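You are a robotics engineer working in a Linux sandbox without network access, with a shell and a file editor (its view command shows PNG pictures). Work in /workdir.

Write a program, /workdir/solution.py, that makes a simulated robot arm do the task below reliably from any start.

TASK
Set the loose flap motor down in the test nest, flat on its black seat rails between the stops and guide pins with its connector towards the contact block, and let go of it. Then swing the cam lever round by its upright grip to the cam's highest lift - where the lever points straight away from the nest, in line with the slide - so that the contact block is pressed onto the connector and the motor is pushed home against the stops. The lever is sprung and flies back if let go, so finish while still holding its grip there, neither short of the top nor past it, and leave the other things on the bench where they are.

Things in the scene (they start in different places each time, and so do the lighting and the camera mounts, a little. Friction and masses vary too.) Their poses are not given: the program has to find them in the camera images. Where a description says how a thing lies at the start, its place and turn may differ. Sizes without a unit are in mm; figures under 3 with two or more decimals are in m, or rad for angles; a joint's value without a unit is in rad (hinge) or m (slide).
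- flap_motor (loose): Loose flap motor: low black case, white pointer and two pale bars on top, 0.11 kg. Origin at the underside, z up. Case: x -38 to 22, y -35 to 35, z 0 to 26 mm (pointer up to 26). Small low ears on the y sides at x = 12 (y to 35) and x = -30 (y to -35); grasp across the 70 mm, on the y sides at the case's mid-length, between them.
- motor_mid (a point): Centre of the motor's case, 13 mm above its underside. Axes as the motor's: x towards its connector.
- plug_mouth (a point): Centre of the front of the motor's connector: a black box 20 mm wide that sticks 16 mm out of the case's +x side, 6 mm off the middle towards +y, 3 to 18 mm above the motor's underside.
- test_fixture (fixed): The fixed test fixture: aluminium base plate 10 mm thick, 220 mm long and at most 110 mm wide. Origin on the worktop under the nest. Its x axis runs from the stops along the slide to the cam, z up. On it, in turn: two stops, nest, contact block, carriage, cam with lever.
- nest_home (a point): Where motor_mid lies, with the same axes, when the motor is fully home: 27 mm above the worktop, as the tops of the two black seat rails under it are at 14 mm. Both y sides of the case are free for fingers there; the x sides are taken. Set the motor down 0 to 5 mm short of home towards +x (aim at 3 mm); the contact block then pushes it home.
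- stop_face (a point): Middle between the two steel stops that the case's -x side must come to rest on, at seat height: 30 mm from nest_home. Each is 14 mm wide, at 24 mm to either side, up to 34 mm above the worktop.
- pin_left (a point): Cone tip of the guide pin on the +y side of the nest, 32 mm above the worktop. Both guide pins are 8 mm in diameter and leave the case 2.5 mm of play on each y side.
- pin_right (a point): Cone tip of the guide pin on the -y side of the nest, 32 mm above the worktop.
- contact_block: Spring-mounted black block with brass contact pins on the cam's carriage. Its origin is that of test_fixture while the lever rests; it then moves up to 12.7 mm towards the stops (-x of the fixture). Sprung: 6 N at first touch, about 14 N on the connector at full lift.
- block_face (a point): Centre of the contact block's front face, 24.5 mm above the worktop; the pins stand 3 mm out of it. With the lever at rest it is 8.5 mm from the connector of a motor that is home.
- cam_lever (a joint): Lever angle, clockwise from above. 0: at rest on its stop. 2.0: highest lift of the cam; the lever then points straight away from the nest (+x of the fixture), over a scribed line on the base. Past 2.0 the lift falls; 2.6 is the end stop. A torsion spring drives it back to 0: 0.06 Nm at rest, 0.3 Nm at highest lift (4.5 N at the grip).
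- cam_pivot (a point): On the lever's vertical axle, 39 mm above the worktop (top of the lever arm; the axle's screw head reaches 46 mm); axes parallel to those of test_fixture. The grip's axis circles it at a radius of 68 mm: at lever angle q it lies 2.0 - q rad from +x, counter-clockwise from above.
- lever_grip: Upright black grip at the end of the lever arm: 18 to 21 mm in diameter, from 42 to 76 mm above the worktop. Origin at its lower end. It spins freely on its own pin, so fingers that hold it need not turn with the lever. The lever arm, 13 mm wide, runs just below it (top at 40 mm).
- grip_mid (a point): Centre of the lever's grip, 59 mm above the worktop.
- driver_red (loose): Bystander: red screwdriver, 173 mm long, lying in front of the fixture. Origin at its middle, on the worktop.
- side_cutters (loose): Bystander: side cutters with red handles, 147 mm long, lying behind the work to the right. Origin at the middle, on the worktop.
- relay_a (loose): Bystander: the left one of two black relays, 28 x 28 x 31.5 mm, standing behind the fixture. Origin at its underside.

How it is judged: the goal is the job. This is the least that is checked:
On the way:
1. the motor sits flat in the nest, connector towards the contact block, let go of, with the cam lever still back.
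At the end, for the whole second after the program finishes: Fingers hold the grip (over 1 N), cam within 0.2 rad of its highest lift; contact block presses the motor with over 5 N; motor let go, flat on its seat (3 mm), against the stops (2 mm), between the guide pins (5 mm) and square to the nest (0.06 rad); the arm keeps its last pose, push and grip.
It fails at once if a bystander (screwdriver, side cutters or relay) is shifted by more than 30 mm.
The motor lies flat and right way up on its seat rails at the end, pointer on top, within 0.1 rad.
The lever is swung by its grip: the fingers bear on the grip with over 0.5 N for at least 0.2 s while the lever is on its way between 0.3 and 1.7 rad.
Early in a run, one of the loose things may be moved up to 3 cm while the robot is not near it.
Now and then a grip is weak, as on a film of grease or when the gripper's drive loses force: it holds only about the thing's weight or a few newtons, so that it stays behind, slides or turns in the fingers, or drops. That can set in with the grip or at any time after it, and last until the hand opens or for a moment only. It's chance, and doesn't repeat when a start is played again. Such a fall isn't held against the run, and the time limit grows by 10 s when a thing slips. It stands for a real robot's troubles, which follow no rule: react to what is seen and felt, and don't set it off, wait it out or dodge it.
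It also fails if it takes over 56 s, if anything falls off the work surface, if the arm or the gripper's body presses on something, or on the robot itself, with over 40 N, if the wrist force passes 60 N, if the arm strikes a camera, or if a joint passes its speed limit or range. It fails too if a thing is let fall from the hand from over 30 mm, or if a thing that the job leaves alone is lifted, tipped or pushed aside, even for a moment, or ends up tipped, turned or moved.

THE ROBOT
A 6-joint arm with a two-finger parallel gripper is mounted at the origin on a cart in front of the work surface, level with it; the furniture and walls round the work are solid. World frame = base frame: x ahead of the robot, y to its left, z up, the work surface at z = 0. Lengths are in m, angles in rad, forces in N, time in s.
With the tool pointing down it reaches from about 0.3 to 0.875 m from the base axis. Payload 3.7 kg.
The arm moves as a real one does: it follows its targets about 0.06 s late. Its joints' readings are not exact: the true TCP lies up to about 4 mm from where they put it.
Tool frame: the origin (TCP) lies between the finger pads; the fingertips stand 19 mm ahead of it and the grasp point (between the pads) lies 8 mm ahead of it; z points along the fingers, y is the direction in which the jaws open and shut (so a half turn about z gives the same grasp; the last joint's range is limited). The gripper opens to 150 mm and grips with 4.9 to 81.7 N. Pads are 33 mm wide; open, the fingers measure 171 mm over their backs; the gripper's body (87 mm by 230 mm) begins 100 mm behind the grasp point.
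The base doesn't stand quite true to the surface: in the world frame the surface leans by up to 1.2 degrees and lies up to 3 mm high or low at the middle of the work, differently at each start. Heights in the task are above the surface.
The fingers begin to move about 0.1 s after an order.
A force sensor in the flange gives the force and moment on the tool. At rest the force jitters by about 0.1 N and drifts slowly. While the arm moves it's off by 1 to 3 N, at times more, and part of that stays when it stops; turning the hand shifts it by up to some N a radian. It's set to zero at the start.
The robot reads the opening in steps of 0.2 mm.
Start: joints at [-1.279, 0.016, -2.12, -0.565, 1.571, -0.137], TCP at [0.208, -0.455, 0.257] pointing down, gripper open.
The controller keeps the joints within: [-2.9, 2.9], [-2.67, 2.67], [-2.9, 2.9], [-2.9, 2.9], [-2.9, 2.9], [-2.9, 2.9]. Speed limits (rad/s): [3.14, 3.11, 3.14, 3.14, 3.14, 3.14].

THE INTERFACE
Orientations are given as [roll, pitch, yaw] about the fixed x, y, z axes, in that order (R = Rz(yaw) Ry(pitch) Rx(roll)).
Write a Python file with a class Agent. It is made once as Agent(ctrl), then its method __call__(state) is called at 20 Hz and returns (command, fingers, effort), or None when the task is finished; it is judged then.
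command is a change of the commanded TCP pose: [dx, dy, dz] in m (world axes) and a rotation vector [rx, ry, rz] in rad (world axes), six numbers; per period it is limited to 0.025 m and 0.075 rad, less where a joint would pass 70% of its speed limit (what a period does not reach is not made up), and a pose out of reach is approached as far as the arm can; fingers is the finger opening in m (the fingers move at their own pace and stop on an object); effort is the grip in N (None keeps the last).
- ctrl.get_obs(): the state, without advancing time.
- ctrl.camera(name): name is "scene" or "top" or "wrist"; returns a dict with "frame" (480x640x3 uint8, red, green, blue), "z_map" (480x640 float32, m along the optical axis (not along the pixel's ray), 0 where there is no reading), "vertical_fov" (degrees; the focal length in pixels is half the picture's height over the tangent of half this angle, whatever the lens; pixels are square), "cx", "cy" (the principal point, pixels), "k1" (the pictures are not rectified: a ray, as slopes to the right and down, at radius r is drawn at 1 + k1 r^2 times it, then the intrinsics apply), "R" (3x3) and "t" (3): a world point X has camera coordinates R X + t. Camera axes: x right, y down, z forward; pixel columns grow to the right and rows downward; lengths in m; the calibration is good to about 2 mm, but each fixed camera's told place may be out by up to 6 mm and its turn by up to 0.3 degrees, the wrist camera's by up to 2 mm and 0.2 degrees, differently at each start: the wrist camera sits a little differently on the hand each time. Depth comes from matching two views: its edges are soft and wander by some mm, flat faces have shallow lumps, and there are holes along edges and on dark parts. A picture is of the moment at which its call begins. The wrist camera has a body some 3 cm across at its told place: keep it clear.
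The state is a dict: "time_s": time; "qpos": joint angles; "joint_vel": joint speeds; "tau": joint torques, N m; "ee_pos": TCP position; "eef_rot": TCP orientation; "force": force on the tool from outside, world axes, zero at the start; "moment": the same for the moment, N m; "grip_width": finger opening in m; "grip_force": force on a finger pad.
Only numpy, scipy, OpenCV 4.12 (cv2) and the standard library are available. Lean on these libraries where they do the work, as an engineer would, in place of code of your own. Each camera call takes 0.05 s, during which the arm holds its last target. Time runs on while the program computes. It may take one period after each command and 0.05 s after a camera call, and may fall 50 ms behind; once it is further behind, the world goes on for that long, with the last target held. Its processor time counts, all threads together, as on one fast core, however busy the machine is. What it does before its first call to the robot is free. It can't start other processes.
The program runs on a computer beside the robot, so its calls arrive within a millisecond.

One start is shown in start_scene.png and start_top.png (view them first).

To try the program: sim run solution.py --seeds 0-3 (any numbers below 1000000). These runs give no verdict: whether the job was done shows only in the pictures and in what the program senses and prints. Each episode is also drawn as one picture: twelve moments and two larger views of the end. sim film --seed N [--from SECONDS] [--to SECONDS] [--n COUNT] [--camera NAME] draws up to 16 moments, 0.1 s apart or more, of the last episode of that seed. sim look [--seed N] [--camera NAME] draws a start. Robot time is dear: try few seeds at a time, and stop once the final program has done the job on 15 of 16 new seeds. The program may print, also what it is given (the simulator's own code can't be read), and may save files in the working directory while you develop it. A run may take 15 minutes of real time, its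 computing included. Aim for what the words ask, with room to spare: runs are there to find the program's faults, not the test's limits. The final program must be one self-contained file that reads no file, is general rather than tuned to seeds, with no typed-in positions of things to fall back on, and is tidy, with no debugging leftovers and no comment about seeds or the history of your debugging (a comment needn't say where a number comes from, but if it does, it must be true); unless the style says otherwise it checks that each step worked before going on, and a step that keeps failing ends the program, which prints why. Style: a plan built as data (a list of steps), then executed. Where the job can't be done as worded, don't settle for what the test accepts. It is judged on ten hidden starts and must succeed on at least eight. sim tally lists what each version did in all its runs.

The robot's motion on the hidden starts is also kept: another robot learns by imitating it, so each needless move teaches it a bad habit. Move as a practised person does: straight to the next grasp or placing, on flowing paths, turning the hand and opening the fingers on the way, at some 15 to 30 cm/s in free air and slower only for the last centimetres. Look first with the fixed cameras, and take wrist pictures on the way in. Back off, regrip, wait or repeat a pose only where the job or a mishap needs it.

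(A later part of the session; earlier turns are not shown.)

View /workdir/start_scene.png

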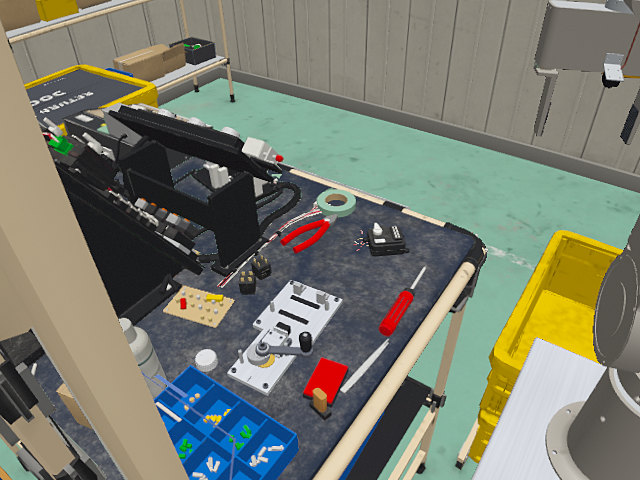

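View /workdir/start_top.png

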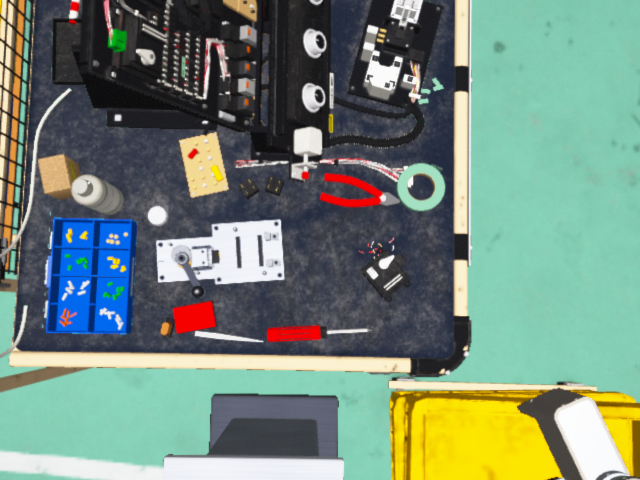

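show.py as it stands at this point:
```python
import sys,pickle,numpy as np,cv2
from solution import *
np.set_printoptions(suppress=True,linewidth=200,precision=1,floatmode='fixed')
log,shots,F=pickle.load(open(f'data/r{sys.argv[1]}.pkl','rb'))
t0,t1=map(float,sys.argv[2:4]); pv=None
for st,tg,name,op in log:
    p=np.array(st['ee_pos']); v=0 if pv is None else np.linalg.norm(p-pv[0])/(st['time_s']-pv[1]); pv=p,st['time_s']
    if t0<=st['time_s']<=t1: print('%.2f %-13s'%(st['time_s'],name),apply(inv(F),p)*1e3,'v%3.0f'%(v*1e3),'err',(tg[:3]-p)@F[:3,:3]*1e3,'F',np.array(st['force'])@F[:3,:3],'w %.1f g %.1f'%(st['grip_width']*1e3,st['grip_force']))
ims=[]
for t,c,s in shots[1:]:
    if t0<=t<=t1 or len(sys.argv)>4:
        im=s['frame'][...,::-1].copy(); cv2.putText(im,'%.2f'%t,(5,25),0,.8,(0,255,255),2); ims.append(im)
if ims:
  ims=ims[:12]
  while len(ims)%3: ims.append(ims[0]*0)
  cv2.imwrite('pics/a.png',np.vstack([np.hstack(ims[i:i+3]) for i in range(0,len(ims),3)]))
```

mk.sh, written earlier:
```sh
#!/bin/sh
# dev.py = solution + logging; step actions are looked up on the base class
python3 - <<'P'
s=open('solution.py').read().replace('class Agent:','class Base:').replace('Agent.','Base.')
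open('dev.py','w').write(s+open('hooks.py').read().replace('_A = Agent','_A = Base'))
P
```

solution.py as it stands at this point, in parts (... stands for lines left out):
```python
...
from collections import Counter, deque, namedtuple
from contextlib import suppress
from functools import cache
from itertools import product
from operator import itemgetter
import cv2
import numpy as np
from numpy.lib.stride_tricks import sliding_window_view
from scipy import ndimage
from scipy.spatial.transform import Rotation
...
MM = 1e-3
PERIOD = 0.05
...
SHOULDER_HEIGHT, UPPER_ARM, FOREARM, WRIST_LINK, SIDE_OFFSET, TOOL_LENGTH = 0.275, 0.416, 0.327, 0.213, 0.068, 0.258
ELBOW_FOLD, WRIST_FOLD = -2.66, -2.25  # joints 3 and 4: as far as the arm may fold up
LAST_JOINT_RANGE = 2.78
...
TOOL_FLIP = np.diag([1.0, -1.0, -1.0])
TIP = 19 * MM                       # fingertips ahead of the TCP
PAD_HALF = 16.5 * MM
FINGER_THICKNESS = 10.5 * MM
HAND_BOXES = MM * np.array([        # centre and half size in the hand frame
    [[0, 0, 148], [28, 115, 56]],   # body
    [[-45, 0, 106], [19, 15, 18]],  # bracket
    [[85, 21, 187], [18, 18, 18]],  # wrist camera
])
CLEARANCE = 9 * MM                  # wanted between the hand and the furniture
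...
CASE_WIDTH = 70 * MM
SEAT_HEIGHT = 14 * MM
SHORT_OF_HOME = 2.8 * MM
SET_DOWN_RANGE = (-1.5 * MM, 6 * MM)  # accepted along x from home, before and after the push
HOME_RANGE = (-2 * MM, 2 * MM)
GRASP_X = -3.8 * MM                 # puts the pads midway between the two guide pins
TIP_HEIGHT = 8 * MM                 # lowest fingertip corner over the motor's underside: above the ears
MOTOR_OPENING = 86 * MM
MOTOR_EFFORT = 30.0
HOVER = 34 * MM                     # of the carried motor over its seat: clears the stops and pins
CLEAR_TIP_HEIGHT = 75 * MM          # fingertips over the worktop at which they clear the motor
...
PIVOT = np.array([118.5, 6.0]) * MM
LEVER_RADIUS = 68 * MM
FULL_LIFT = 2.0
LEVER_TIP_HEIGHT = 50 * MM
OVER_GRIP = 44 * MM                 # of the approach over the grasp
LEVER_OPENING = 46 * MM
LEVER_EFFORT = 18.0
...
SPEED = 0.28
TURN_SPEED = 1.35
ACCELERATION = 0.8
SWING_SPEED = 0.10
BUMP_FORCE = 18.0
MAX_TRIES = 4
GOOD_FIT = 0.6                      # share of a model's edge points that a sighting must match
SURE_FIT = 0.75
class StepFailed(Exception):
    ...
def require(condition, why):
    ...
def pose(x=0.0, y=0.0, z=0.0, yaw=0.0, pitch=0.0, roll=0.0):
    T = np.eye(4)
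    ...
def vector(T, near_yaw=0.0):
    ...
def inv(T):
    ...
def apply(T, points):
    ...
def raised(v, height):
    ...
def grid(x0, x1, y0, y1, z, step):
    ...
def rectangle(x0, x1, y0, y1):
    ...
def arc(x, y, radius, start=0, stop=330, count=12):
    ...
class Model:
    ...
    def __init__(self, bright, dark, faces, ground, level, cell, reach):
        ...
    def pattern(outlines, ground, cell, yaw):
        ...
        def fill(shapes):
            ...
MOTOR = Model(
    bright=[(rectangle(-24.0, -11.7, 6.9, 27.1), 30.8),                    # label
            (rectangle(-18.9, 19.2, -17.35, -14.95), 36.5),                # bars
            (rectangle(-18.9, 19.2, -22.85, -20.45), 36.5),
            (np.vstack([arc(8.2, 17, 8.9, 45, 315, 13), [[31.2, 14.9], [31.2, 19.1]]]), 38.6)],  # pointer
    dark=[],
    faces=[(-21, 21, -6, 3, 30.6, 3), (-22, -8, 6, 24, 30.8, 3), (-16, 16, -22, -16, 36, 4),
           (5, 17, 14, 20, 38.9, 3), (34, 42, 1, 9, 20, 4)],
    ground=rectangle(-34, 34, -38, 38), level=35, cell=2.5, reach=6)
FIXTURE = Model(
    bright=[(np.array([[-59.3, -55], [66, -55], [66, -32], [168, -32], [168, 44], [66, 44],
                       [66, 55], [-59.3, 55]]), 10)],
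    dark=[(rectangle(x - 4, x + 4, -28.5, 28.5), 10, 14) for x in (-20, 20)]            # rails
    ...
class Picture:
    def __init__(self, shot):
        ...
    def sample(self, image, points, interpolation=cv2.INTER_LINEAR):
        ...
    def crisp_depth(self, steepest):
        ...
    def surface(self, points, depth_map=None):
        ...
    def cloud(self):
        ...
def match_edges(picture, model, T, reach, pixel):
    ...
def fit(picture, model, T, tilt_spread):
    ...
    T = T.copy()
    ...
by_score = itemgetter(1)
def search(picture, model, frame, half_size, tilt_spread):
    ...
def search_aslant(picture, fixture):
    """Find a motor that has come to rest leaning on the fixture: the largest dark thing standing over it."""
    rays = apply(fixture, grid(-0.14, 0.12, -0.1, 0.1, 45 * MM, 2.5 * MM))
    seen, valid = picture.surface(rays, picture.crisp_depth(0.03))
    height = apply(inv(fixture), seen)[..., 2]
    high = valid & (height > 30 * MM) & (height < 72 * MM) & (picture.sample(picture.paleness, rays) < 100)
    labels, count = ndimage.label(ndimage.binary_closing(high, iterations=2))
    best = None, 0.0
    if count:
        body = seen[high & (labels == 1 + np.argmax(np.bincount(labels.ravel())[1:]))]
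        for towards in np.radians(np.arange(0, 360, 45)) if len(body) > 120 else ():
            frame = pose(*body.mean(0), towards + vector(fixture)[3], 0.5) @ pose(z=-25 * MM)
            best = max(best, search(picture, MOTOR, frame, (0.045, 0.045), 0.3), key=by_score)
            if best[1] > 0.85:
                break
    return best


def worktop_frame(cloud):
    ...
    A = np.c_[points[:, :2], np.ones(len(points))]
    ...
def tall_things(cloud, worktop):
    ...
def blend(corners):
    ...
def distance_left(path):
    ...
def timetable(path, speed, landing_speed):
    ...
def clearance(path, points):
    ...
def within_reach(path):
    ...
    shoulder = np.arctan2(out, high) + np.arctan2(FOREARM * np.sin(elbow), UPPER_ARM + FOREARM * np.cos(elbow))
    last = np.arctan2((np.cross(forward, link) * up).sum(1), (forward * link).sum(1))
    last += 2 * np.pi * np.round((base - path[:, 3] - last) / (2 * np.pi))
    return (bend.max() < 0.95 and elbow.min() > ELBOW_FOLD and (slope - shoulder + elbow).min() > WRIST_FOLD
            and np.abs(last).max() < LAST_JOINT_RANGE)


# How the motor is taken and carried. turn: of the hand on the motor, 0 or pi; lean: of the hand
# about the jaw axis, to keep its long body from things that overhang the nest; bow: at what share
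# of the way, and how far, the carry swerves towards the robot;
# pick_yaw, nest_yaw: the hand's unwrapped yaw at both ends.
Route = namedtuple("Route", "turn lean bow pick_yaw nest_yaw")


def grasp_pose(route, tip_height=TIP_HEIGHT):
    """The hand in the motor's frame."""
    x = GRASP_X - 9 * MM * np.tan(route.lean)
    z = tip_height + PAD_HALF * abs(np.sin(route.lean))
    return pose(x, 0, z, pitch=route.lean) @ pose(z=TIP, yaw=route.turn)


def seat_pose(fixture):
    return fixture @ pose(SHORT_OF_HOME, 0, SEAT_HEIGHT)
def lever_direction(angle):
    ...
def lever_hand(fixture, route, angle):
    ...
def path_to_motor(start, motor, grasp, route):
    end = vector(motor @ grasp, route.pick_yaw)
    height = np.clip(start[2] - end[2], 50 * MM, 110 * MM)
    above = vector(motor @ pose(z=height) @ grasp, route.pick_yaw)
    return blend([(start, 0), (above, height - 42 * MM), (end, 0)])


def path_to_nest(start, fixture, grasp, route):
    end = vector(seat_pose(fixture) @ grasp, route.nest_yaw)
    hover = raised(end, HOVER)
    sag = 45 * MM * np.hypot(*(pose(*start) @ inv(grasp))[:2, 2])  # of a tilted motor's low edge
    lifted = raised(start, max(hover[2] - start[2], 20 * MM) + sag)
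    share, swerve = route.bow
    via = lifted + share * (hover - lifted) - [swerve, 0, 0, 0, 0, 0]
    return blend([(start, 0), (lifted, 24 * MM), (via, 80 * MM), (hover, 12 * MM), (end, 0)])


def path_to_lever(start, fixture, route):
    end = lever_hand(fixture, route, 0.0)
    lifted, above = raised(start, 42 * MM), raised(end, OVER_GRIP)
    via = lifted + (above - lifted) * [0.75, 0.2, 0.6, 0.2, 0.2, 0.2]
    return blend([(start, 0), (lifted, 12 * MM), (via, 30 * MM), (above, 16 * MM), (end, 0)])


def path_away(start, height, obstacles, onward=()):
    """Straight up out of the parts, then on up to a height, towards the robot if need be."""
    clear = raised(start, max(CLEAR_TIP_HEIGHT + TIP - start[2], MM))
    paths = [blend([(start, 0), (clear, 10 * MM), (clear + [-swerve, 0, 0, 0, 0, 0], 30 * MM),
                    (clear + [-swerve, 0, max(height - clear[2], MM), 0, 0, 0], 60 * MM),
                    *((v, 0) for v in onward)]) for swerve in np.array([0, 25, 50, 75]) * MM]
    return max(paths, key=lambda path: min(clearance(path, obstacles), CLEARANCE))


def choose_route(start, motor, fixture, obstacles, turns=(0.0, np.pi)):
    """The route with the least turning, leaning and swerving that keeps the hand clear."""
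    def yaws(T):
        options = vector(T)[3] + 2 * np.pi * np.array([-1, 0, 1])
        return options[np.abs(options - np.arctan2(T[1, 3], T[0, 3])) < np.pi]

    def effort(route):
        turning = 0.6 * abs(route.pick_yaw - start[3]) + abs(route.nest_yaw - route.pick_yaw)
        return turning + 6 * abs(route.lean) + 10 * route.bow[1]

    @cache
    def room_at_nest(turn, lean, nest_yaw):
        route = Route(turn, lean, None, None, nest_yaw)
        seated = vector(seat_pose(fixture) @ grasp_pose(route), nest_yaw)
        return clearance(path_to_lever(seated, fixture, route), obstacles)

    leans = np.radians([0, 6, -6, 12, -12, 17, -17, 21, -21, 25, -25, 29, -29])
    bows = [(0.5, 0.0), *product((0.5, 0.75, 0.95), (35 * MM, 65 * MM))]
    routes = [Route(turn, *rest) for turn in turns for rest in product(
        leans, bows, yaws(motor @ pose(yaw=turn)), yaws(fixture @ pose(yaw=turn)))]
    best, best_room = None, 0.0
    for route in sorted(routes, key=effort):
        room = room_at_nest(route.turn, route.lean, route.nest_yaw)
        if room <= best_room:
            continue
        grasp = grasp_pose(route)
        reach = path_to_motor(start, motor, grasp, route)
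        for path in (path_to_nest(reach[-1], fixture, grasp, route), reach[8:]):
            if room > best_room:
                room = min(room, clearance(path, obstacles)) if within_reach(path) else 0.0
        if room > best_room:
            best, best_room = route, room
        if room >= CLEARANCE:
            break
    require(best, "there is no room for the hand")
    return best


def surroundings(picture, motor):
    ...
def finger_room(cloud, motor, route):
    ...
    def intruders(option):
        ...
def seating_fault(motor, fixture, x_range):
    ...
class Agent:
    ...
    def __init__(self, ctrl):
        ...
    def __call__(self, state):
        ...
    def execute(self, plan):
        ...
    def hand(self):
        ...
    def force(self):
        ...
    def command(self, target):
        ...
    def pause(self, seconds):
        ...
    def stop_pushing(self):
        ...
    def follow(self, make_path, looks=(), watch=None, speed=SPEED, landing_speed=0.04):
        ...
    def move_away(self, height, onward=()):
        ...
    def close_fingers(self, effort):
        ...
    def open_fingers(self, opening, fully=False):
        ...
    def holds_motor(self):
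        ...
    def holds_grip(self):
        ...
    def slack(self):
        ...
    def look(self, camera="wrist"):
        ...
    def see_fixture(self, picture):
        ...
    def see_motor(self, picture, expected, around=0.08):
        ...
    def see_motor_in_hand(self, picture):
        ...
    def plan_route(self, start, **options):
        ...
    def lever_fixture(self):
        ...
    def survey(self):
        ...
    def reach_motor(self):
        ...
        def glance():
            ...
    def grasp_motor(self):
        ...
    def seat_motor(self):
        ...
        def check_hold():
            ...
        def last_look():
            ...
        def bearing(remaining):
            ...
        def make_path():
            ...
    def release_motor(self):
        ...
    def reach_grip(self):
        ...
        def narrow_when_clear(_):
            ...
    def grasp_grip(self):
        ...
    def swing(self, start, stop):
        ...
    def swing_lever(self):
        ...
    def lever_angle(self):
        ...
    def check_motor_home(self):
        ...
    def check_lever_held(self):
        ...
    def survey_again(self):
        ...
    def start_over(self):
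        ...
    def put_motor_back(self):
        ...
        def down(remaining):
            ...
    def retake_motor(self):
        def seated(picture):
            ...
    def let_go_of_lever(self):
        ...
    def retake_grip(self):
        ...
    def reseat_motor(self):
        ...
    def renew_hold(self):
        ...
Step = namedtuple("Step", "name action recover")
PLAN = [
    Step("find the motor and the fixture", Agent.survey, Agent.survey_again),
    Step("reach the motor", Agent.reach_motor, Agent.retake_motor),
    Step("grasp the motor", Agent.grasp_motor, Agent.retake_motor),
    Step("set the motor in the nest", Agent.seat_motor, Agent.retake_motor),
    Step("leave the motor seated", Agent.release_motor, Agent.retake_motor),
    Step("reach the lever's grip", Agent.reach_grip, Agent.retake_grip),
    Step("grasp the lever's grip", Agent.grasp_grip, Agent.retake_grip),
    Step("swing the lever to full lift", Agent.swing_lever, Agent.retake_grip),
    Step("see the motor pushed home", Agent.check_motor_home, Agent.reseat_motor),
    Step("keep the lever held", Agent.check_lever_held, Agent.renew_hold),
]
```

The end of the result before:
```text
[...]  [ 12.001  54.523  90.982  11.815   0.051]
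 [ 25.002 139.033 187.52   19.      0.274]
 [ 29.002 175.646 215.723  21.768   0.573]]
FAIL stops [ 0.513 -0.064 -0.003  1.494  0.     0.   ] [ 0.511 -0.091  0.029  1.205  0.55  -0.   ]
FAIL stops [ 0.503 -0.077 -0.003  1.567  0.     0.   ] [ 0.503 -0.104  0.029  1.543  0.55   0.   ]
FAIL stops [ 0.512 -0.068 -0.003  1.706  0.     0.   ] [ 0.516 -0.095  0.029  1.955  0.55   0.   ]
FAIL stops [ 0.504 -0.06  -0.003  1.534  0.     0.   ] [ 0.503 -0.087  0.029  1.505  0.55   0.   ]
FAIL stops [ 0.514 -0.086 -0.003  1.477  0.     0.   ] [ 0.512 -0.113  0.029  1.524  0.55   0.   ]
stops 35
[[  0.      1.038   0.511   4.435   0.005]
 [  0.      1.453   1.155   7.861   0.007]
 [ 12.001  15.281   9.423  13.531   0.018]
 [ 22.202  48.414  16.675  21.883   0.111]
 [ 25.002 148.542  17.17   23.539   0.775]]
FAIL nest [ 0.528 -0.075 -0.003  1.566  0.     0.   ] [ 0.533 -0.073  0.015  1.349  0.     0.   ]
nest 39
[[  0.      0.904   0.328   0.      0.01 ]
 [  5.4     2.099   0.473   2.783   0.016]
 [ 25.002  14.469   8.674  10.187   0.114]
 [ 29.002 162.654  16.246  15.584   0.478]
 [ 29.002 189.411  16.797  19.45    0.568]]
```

```bash
cd /workdir; python3 - <<'E'
s=open('solution.py').read()
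def rep(a,b):
    global s
    assert s.count(a)==1,a
    s=s.replace(a,b)
def between(a,b,new):
    global s
    i=s.index(a); j=s.index(b,i) if b else len(s)
    s=s[:i]+new+s[j:]
between("# How the motor is taken","def grasp_pose",'''# How the motor is taken and carried.
#   turn: of the hand on the motor, 0 or pi
#   lean: of the hand about the jaw axis, to keep its long body from things that overhang the nest
#   swerve: of the way to the motor, towards the robot
#   bow: of the carry: share of the way, share of the turn, and swerve towards the robot there
#   pick_yaw, nest_yaw: the hand's unwrapped yaw at the two ends of the carry
Route = namedtuple("Route", "turn lean swerve bow pick_yaw nest_yaw")


''')
rep("    return blend([(start, 0), (above, height - 42 * MM), (end, 0)])","""    via = (start + above) / 2 - [route.swerve, 0, 0, 0, 0, 0]
    return blend([(start, 0), (via, 50 * MM), (above, height - 42 * MM), (end, 0)])""")
rep("""    share, swerve = route.bow
    via = lifted + share * (hover - lifted) - [swerve, 0, 0, 0, 0, 0]""","""    way_share, turn_share, swerve = route.bow
    via = lifted + np.repeat([way_share, turn_share], 3) * (hover - lifted) - [swerve, 0, 0, 0, 0, 0]""")
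rep("+ 10 * route.bow[1]","+ 10 * (route.swerve + route.bow[2]) + abs(route.bow[1] - route.bow[0])")
between("    @cache\n    def room_at_nest","    leans = np",'''    def room_along(path):
        return clearance(path, obstacles) if within_reach(path) else 0.0

    @cache
    def room_to_lever(route):
        seated = vector(seat_pose(fixture) @ grasp_pose(route), route.nest_yaw)
        return clearance(path_to_lever(seated, fixture, route), obstacles)

    @cache
    def room_to_motor(route):
        return room_along(path_to_motor(start, motor, grasp_pose(route), route)[8:])

    @cache
    def room_to_nest(route):
        grasp = grasp_pose(route)
        return room_along(path_to_nest(vector(motor @ grasp, route.pick_yaw), fixture, grasp, route))

''')
rep("bows = [(0.5, 0.0), *product((0.5, 0.75, 0.95), (35 * MM, 65 * MM))]","""bows = [(0.5, 0.5, 0.0), (0.3, 0.7, 0.0), (0.7, 0.3, 0.0), (0.3, 0.7, 40 * MM)]
    bows += [(share, share, swerve) for share in (0.5, 0.75, 0.95) for swerve in (35 * MM, 65 * MM)]""")
rep("leans, bows, yaws","leans, (0.0, 70 * MM), bows, yaws")
between("        room = room_at_nest(","        if room > best_room:\n            best, best",'''        room = room_to_lever(route._replace(swerve=None, bow=None, pick_yaw=None))
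        if room > best_room:
            room = min(room, room_to_motor(route._replace(bow=None, nest_yaw=None)))
        if room > best_room:
            room = min(room, room_to_nest(route._replace(swerve=None)))
''')
rep('''        return turning + 6 * abs(route.lean) + 10 * (route.swerve + route.bow[2]) + abs(route.bow[1] - route.bow[0])''','''        way_share, turn_share, swerve = route.bow
        return turning + 6 * abs(route.lean) + 10 * (route.swerve + swerve) + abs(turn_share - way_share)''')
rep("if best[1] > 0.85:","if best[1] > 0.7:")
open('solution.py','w').write(s)
E
export OMP_NUM_THREADS=1 OPENBLAS_NUM_THREADS=1; python3 t3.py | grep -v FOLD
```

```text
4.5833 wrist 0.82 [-27.1  -0.9  32.5   0.3  32.4  -0.1] 0.05
7.3333 wrist 0.14 [ -59.7   26.8   18.4 -108.    -2.1  -15.8] 0.05
7.3333 top 0.96 [-26.2  -7.3  29.6  -0.   34.5  -2. ] 0.02
9.4167 wrist 0.72 [-26.3  -1.2  31.5  -0.5  32.   -0.2] 0.1
9.7667 wrist 0.78 [-27.5  -0.5  32.5   0.7  32.    0.6] 0.05
10.1167 wrist 0.81 [-27.3  -0.2  32.5   0.7  32.3   0.7] 0.05
14.8417 wrist 0.74 [-26.2  -1.1  31.5  -0.3  32.    0.1] 0.09
15.1917 wrist 0.76 [-27.7  -0.7  32.8   0.7  32.2   0.3] 0.03
5.425 wrist 0.27 [ -7.7  11.8  13.4 -71.1 -11.8  -5.2] 0.75
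10.6 wrist 0.95 [ 8.7 -1.5 14.4 15.6 -0.4 -0. ] 0.19
1.8417 wrist 0.0 None 0.01
LAST_JOINT_RANGE [np.False_, np.True_]
LAST_JOINT_RANGE [np.False_, np.True_]
FAIL bench [ 0.523 -0.075 -0.003  1.655  0.     0.   ] [ 0.504 -0.21  -0.003 -0.622  0.     0.   ]
bench 149
[[  0.      0.509   0.56    0.349   0.008]
 [  0.      4.761   6.987   7.95    0.013]
 [ 12.001  54.523  90.982  11.815   0.059]
 [ 25.002 139.033 183.034  19.      0.289]
 [ 29.002 175.646 203.966  21.768   0.598]]
FAIL stops [ 0.512 -0.068 -0.003  1.706  0.     0.   ] [ 0.516 -0.095  0.029  1.955  0.55   0.   ]
stops 39
[[ 0.     1.038  0.511  2.404  0.006]
 [ 0.     1.457  1.218  8.6    0.008]
 [12.001 15.078  9.393 12.737  0.019]
 [25.002 38.021 16.655 21.797  0.104]
 [29.002 55.181 17.17  23.539  0.156]]
nest 40
[[  0.      0.904   0.328   0.297   0.017]
 [  5.7     2.128   0.48    5.626   0.02 ]
 [ 25.002  14.303   8.868  10.629   0.062]
 [ 29.002  36.658  16.242  15.432   0.153]
 [ 29.002 189.411  16.797  19.45    0.172]]
```

```bash
cd /workdir; python3 - <<'E'
s=open('solution.py').read()
def rep(a,b):
    global s
    assert s.count(a)==1,a
    s=s.replace(a,b)
rep('''def grid(''','''def withdrawn(v, height):
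    """The hand vector drawn back along the fingers until it is higher by a height."""
    up = pose(*v)[:3, 2]
    return v + np.r_[up * height / up[2], 0, 0, 0]


def grid(''')
rep("lifted, above = raised(start, 42 * MM), raised(end, OVER_GRIP)","lifted, above = withdrawn(start, 42 * MM), raised(end, OVER_GRIP)")
rep("[0.75, 0.2, 0.6, 0.2, 0.2, 0.2]","[0.75, 0.2, 0.6, 0.15, 0.15, 0.15]  # out from under the overhang first")
rep("clear = raised(start, max(CLEAR","clear = withdrawn(start, max(CLEAR")
rep('"""Straight up out of the parts','"""Straight back out of the parts')
open('solution.py','w').write(s)
E
export OMP_NUM_THREADS=1 OPENBLAS_NUM_THREADS=1; python3 t3.py | tail -22
./mk.sh; python3 -c "
open('devf.py','w').write(open('dev.py').read()+open('faults.py').read()%repr({0:('drop',1),1:('drop',.11),2:('drop',.09),3:('drop',.005),4:('drop',.04),5:('lever',.9),6:('slack',0),7:('drop',.07)}))"; sim run devf.py --seeds 0,1,2,3,7 | grep -v -E ' fix |  grasp '
```

```text
WRIST_FOLD [np.True_, np.False_]
LAST_JOINT_RANGE [np.False_, np.True_]
FAIL bench [ 0.523 -0.075 -0.003  1.655  0.     0.   ] [ 0.504 -0.21  -0.003 -0.622  0.     0.   ]
bench 149
[[  0.      0.509   0.56    7.603   0.008]
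 [  0.      4.761   6.987   9.165   0.012]
 [ 12.001  52.557  90.982  11.534   0.056]
 [ 25.002 136.391 183.034  19.      0.25 ]
 [ 29.002 175.646 202.793  22.94    0.597]]
FAIL stops [ 0.512 -0.068 -0.003  1.706  0.     0.   ] [ 0.516 -0.095  0.029  1.955  0.55   0.   ]
stops 39
[[ 0.     1.038  0.511  3.742  0.006]
 [ 0.     1.705  1.218  8.627  0.007]
 [12.001 15.307  9.393 14.254  0.03 ]
 [25.002 48.879 16.655 23.389  0.137]
 [29.002 69.911 17.17  23.638  0.184]]
nest 40
[[  0.      0.904   0.328   9.001   0.014]
 [  5.7     2.128   0.48    9.115   0.016]
 [ 21.002  17.644   8.868  11.768   0.05 ]
 [ 29.002 113.981  16.242  17.215   0.134]
 [ 29.002 125.988  16.797  19.45    0.169]]
seed 0: ran (12.02 s, 0.12 s of it while the program computed)
  peaks (forces smoothed over 0.04 s; joint_speed as a share of its limit): {'wrist_N': 36.1, 'joint_speed': 0.59}
  printed:
       ROUTE [180.  12. -29. -89.] (0.95, 0.95, 0.035)
      0.00 > reach_motor
      FAULT ('drop', 1)
       1.52 mot 481.2 -296.3 1.9 150.5 -0.1 -0.5 True | rel 
       1.82 mot 481.2 -296.4 1.9 150.5 -0.0 -1.0 True | rel 
      2.48 > grasp_motor
      2.73 > seat_motor
    2.9 s: could not set the motor in the nest: the motor has left the fingers
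       3.58 mot 482.5 -299.2 1.9 150.5 -0.2 -0.8 True | rel 
      4.03 > grasp_motor
      4.28 > seat_motor
       4.53 mot 481.9 -300.1 17.1 150.6 -0.2 -1.0 True | rel 
       5.53 mot 475.1 -88.7 52.7 101.3 -0.8 -0.2 True | rel 
       5.88 mot 498.1 -50.6 54.9 92.2 -0.2 -0.6 True | rel 
      6.88 > release_motor
       7.08 mot 505.2 -47.7 18.5 91.3 -0.6 -0.7 True | rel 2.2 -0.9 14.1 -0.0 0.1 -0.5
       seat 2.2 -1.0 13.8 -0.0 0.2 -0.4
      7.08 > reach_grip
      8.62 > grasp_grip
      8.93 > swing_lever
       seat 0.5 -1.1 14.2 0.3 0.0 -0.0
      10.62 > check_lever_held
    10.7 s: done, holding the lever at full lift.
      10.72 > end
      log 6613476
seed 1: ran (15.05 s, 0.1 s of it while the program computed)
  peaks (forces smoothed over 0.04 s; joint_speed as a share of its limit): {'wrist_N': 16.68, 'joint_speed': 0.63}
  printed:
       ROUTE [180.   6.  61. -84.] (0.5, 0.5, 0.0)
      0.00 > reach_motor
      FAULT ('drop', 0.11)
       1.90 mot 522.7 -243.7 1.8 -119.0 -0.6 -1.0 True | rel 
       2.20 mot 522.8 -244.3 1.9 -119.0 -0.7 -0.4 True | rel 
      2.85 > grasp_motor
      3.10 > seat_motor
       3.35 mot 520.0 -242.7 15.5 -118.8 -0.4 -1.3 True | rel 
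    4.7 s: could not set the motor in the nest: the motor has left the fingers
       5.45 mot 520.4 -154.0 1.7 149.0 -1.0 -0.1 True | rel 
       seat -108.7 13.1 0.1 53.1 -0.3 -0.4
       6.10 mot 520.5 -153.9 1.6 149.0 -1.0 -0.1 True | rel 
       seat -108.8 13.1 0.1 53.1 -0.4 -0.4
       ROUTE [180.  12. -31. -84.] (0.5, 0.5, 0.035)
      6.10 > reach_motor
       6.20 mot 520.4 -154.1 1.6 149.0 -0.9 0.1 True | rel 
       fingers (0.08, np.float64(0.008))
       6.75 mot 520.7 -154.1 1.7 149.0 -0.7 -0.2 True | rel 
       fingers (0.08, np.float64(0.008))
      7.40 > grasp_motor
      7.60 > seat_motor
       7.85 mot 520.6 -153.4 16.3 149.1 -0.8 -0.1 True | rel 
       8.45 mot 494.3 -92.7 49.8 119.7 -0.8 0.8 True | rel 
       8.90 mot 521.3 -47.1 50.6 97.9 0.3 0.1 True | rel 
      9.90 > release_motor
       10.10 mot 523.6 -43.0 15.6 95.8 -0.2 0.2 True | rel 2.1 -0.8 14.1 -0.0 -0.1 -0.6
       seat 2.2 -0.9 14.0 -0.0 -0.0 -0.5
      10.10 > reach_grip
      11.65 > grasp_grip
      11.95 > swing_lever
       seat 0.1 -0.8 14.0 -0.0 -0.0 0.0
      13.65 > check_lever_held
    13.8 s: done, holding the lever at full lift.
      13.75 > end
      log 6620212
seed 2: ran (14.27 s, 0.22 s of it while the program computed)
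  peaks (forces smoothed over 0.04 s; joint_speed as a share of its limit): {'wrist_N': 12.7, 'joint_speed': 0.43}
  printed:
       ROUTE [180.  -6. -88. -94.] (0.5, 0.5, 0.0)
      0.00 > reach_motor
      FAULT ('drop', 0.09)
       1.40 mot 450.0 -271.9 -2.5 91.2 -1.0 -0.1 True | rel 
       1.70 mot 449.5 -272.2 -2.4 91.3 -0.6 -0.4 True | rel 
      2.35 > grasp_motor
      2.60 > seat_motor
       2.85 mot 446.6 -269.9 11.7 91.1 -1.1 -0.1 True | rel 
       3.60 mot 483.5 -130.2 47.9 87.5 -0.4 -0.5 True | rel 
    3.7 s: could not set the motor in the nest: the motor has left the fingers
       4.40 mot 489.1 -108.7 32.4 85.9 31.8 -0.0 True | rel 
       seat -27.0 0.2 32.4 0.5 32.7 0.4
       5.07 mot 489.5 -108.5 32.3 85.7 32.0 -0.7 True | rel 
       seat -27.0 -0.2 32.4 0.2 32.9 -0.4
       ROUTE [180.   0. -94. -94.] (0.5, 0.5, 0.0)
      5.07 > reach_motor
       5.22 mot 489.3 -108.2 32.0 85.7 31.7 -0.5 True | rel 
       5.82 mot 489.2 -108.5 31.3 85.5 31.3 -0.6 True | rel 
      6.62 > grasp_motor
      6.87 > seat_motor
       7.12 mot 486.5 -108.8 45.4 85.5 31.6 -0.5 True | rel 
       7.22 mot 489.2 -108.2 61.8 85.1 31.1 -1.3 True | rel 
       8.17 mot 491.9 -81.0 49.6 85.7 1.7 -0.5 True | rel 
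      9.07 > release_motor
       9.27 mot 491.8 -78.6 14.3 85.8 -1.0 0.0 True | rel 2.7 -0.2 14.3 0.2 -0.2 0.4
       seat 3.0 -0.2 14.0 0.2 -0.1 0.4
      9.27 > reach_grip
      10.87 > grasp_grip
      11.17 > swing_lever
       seat 0.0 -0.6 13.8 -0.0 0.0 -0.0
      12.87 > check_lever_held
    13.0 s: done, holding the lever at full lift.
      12.97 > end
      log 6625426
seed 3: ran (10.53 s, 0.33 s of it while the program computed)
  peaks (forces smoothed over 0.04 s; joint_speed as a share of its limit): {'wrist_N': 10.12, 'joint_speed': 0.48}
  printed:
       ROUTE [180. -17. -43. -88.] (0.5, 0.5, 0.0)
      0.00 > reach_motor
      FAULT ('drop', 0.005)
       1.80 mot 526.2 -278.8 -1.2 136.0 0.8 -1.2 True | rel 
       2.10 mot 526.1 -278.9 -1.3 136.0 0.9 -1.0 True | rel 
      2.75 > grasp_motor
      3.00 > seat_motor
       3.25 mot 523.6 -277.7 12.6 136.0 0.5 -1.5 True | rel 
       3.95 mot 518.9 -143.9 45.6 105.7 -0.3 -0.9 True | rel 
       4.30 mot 517.1 -86.9 47.9 92.9 0.5 -1.4 True | rel 
    4.8 s: could not set the motor in the nest: the motor has left the fingers
       5.40 mot 514.2 -80.5 13.1 91.2 0.0 -1.4 True | rel 0.5 1.7 13.9 -0.2 0.3 -0.0
       seat 0.8 1.8 14.0 -0.2 0.2 0.0
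      5.40 > reach_grip
      7.13 > grasp_grip
      7.43 > swing_lever
       seat 0.3 1.4 13.9 0.2 0.0 -0.0
      9.13 > check_lever_held
    9.2 s: done, holding the lever at full lift.
      9.23 > end
      log 6610233
seed 7: ran (14.96 s, 0.16 s of it while the program computed)
  peaks (forces smoothed over 0.04 s; joint_speed as a share of its limit): {'wrist_N': 18.67, 'joint_speed': 0.53}
  printed:
       ROUTE [  0. -21.  -1.  89.] (0.5, 0.5, 0.0)
      0.00 > reach_motor
      FAULT ('drop', 0.07)
       1.41 mot 469.2 -300.1 -0.4 -0.9 -0.9 0.5 True | rel 
       1.76 mot 469.2 -299.5 -0.3 -0.9 -0.6 1.5 True | rel 
      2.41 > grasp_motor
      2.66 > seat_motor
       2.91 mot 469.1 -298.9 13.6 -0.7 -0.9 2.1 True | rel 
       4.01 mot 497.0 -126.8 49.3 65.9 -0.7 -0.4 True | rel 
    4.3 s: could not set the motor in the nest: the motor has left the fingers
       5.06 mot 502.1 -98.2 36.1 67.9 28.9 -11.3 True | rel 
       seat -28.6 4.5 32.9 -20.9 29.9 -10.9
       5.61 mot 502.1 -98.1 36.0 68.0 28.8 -11.2 True | rel 
       seat -28.5 4.4 32.8 -20.8 29.8 -10.7
       ROUTE [  0. -29.  68.  89.] (0.5, 0.5, 0.0)
      5.61 > reach_motor
       5.76 mot 502.1 -98.2 36.1 67.9 29.0 -11.4 True | rel 
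       6.16 mot 502.0 -98.1 35.9 68.0 28.9 -11.2 True | rel 
      7.01 > grasp_motor
      7.26 > seat_motor
       7.51 mot 500.1 -97.2 49.3 68.4 28.8 -10.5 True | rel 
       7.61 mot 503.5 -97.1 66.4 68.3 28.2 -11.1 True | rel 
       8.61 mot 508.2 -68.9 52.6 87.8 1.2 -1.6 True | rel 
      9.61 > release_motor
       9.81 mot 507.4 -67.3 17.8 88.9 -1.0 -0.0 True | rel 2.3 -0.3 14.0 -0.0 -0.3 0.7
       seat 2.1 -0.2 14.1 -0.1 -0.3 0.7
      9.81 > reach_grip
      11.56 > grasp_grip
      11.86 > swing_lever
       seat 0.1 -1.0 13.6 0.1 -0.0 -0.0
      13.56 > check_lever_held
    13.7 s: done, holding the lever at full lift.
      13.66 > end
      log 6646844
seed 0 drawn, picture: /workdir/pics/film_37_0.png
seed 1 drawn, picture: /workdir/pics/film_37_1.png
seed 2 drawn, picture: /workdir/pics/film_37_2.png
seed 3 drawn, picture: /workdir/pics/film_37_3.png
seed 7 drawn, picture: /workdir/pics/film_37_7.png
5 run
```

```bash
cd /workdir; python3 show.py 6613476 2.7 3.6 | cut -c1-130; cat > t4.py <<'E'
import pickle,glob,numpy as np
from solution import *
np.set_printoptions(suppress=True,linewidth=200,precision=3)
log,shots,F=pickle.load(open('data/r6292307.pkl','rb'))
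def over(c): return c[(c[:,2]>.17)&(c[:,2]<.27)&(c[:,0]>.6)&(c[:,0]<.645)&(abs(c[:,1]+.075)<.05)]
p=Picture(shots[1][2]);c=p.cloud();W,h=worktop_frame(c);F0,_=search(p,FIXTURE,W,h,.001)
o=over(tall_things(c,W)+F[:3,3]-F0[:3,3]);print('top',o.min(0),o.max(0))
pts=[]
for t,cam,s in shots:
    if cam=='wrist' and 9<t<11:
        p=Picture(s);d=p.crisp_depth(.05);p.crisp_depth=lambda k:d;o=over(p.cloud())
        if len(o):print(t,len(o),np.percentile(o,[.2,99.8],axis=0).ravel());pts.append(o)
path=np.array([vector(pose(*l[0]['ee_pos'])@np.block([[Rotation.from_euler('xyz',l[0]['eef_rot']).as_matrix()@TOOL_FLIP,np.zeros((3,1))],[0,0,0,1]])) for l in log])
print('true clearance',min(clearance(path[k:],np.vstack(pts)[::10]) for k in range(3)))
d=pickle.load(open('data/s0.pkl','rb'));st=d['st']
start=np.r_[st['ee_pos'],-1.142,0,0]
p=Picture(d['top']);c=p.cloud();W,h=worktop_frame(c)
ob=tall_things(c[np.linalg.norm(c[:,:2]-start[:2],axis=1)>.2],W); ob=ob[(ob[:,0]>.56)|(ob[:,1]>.2)]
F=pose(.523,-.075,-.003,1.655);M=pose(.504,-.21,-.003,-.622)
for l in (-29,-25,-21,21,25):
  for b in [(0.5, 0.5, 0.0), (0.3, 0.7, 0.0),(.7,.3,0),(.95,.95,.065),(.5,.5,.065)]:
    r=Route(0,np.radians(l),0,b,-.622,1.655);g=grasp_pose(r);a=path_to_motor(start,M,g,r);n=path_to_nest(a[-1],F,g,r)
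    print(l,b,within_reach(a),within_reach(n),[round(clearance(q,ob)*1e3) for q in (a,n,path_to_lever(n[-1],F,r))])
E
python3 t4.py
```

```text
2.73 seat_motor    [-247.4   28.2   31.3] v  0 err [0.3 0.0 1.0] F [-0.8  5.5 -2.1] w 69.9 g 30.0
2.77 seat_motor    [-247.5   28.2   31.5] v  4 err [0.4 0.1 3.6] F [-0.5  5.3 -3.8] w 69.9 g 30.0
2.83 seat_motor    [-247.6   28.0   32.5] v 21 err [0.6 0.1 7.5] F [-0.5  5.5 -3.2] w 69.9 g 30.0
2.88 seat_motor    [-247.6   28.0   34.8] v 46 err [ 0.7  0.1 12.2] F [-1.0  5.2 -3.1] w 72.3 g 0.0
2.92 seat_motor    [-247.4   28.1   39.2] v 88 err [0.5 0.0 7.8] F [-0.8  4.3 -3.5] w 73.3 g 0.0
2.98 seat_motor    [-247.7   27.8   45.8] v132 err [0.7 0.4 1.2] F [-0.4  5.5 -1.4] w 73.8 g 0.0
3.02 seat_motor    [-248.7   26.5   51.0] v109 err [ 1.8  1.7 -5.0] F [-1.5  5.2  1.1] w 74.0 g 0.0
3.08 seat_motor    [-248.8   26.3   51.7] v 14 err [ 1.9  1.9 -8.0] F [-0.3  4.9 -1.2] w 74.0 g 0.0
3.12 seat_motor    [-248.4   26.8   49.7] v 41 err [ 1.4  1.4 -8.3] F [-0.4  5.2 -1.8] w 74.0 g 0.0
3.17 seat_motor    [-248.1   27.3   46.7] v 62 err [ 1.0  0.9 -7.2] F [-0.9  5.6 -1.5] w 70.1 g 0.0
3.23 seat_motor    [-249.0   26.2   45.9] v 31 err [0.0 0.0 0.0] F [ 4.9 13.4 34.5] w 68.1 g 30.1
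3.27 seat_motor    [-249.8   25.1   46.0] v 27 err [ 0.8  1.1 -0.0] F [ 4.7 11.5 28.6] w 67.9 g 30.0
3.33 seat_motor    [-249.8   25.3   46.3] v  7 err [ 0.8  0.9 -0.3] F [-0.9  5.1  0.6] w 67.9 g 30.0
3.38 seat_motor    [-249.7   25.6   46.4] v  7 err [ 0.7  0.6 -0.4] F [-1.0  5.6 -0.9] w 67.7 g 30.0
3.42 seat_motor    [-249.5   25.8   46.2] v  5 err [ 0.6  0.4 -0.3] F [-0.7  5.8 -1.5] w 71.4 g 0.0
3.48 seat_motor    [-249.4   26.0   46.0] v  7 err [ 0.4  0.2 -0.1] F [-0.4  5.7 -1.4] w 78.6 g 0.0
3.52 seat_motor    [-249.3   26.1   45.9] v  4 err [0.3 0.1 0.0] F [-0.4  5.6 -1.7] w 83.3 g 0.0
3.58 seat_motor    [-249.2   26.1   45.8] v  2 err [ 0.0  0.3 -0.0] F [-0.4  5.9 -1.6] w 85.1 g 0.0
top [ 0.62  -0.079  0.199] [ 0.644 -0.059  0.24 ]
10.6 1174 [ 0.614 -0.093  0.213  0.635 -0.058  0.242]
10.95 3095 [ 0.614 -0.097  0.212  0.635 -0.058  0.241]
true clearance 0.014265795171260833
-29 (0.5, 0.5, 0.0) False False [1000, 16, 16]
-29 (0.3, 0.7, 0.0) False False [1000, 16, 16]
-29 (0.7, 0.3, 0) False False [1000, 17, 16]
-29 (0.95, 0.95, 0.065) False False [1000, 16, 16]
-29 (0.5, 0.5, 0.065) False False [1000, 16, 16]
-25 (0.5, 0.5, 0.0) False False [1000, 11, 8]
-25 (0.3, 0.7, 0.0) False False [1000, 11, 8]
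-25 (0.7, 0.3, 0) False False [1000, 11, 8]
-25 (0.95, 0.95, 0.065) False False [1000, 11, 8]
-25 (0.5, 0.5, 0.065) False False [1000, 11, 8]
-21 (0.5, 0.5, 0.0) False False [1000, 6, 0]
-21 (0.3, 0.7, 0.0) False False [1000, 5, 0]
-21 (0.7, 0.3, 0) False False [1000, 6, 0]
-21 (0.95, 0.95, 0.065) False False [1000, 3, 0]
-21 (0.5, 0.5, 0.065) False False [1000, 5, 0]
21 (0.5, 0.5, 0.0) True True [1000, 0, 28]
21 (0.3, 0.7, 0.0) True True [1000, 0, 28]
21 (0.7, 0.3, 0) True True [1000, 0, 28]
21 (0.95, 0.95, 0.065) True True [1000, 0, 28]
21 (0.5, 0.5, 0.065) True True [1000, 0, 28]
25 (0.5, 0.5, 0.0) True True [1000, 0, 39]
25 (0.3, 0.7, 0.0) True True [1000, 0, 39]
25 (0.7, 0.3, 0) True True [1000, 0, 39]
25 (0.95, 0.95, 0.065) True True [1000, 0, 39]
25 (0.5, 0.5, 0.065) True True [1000, 0, 39]
```

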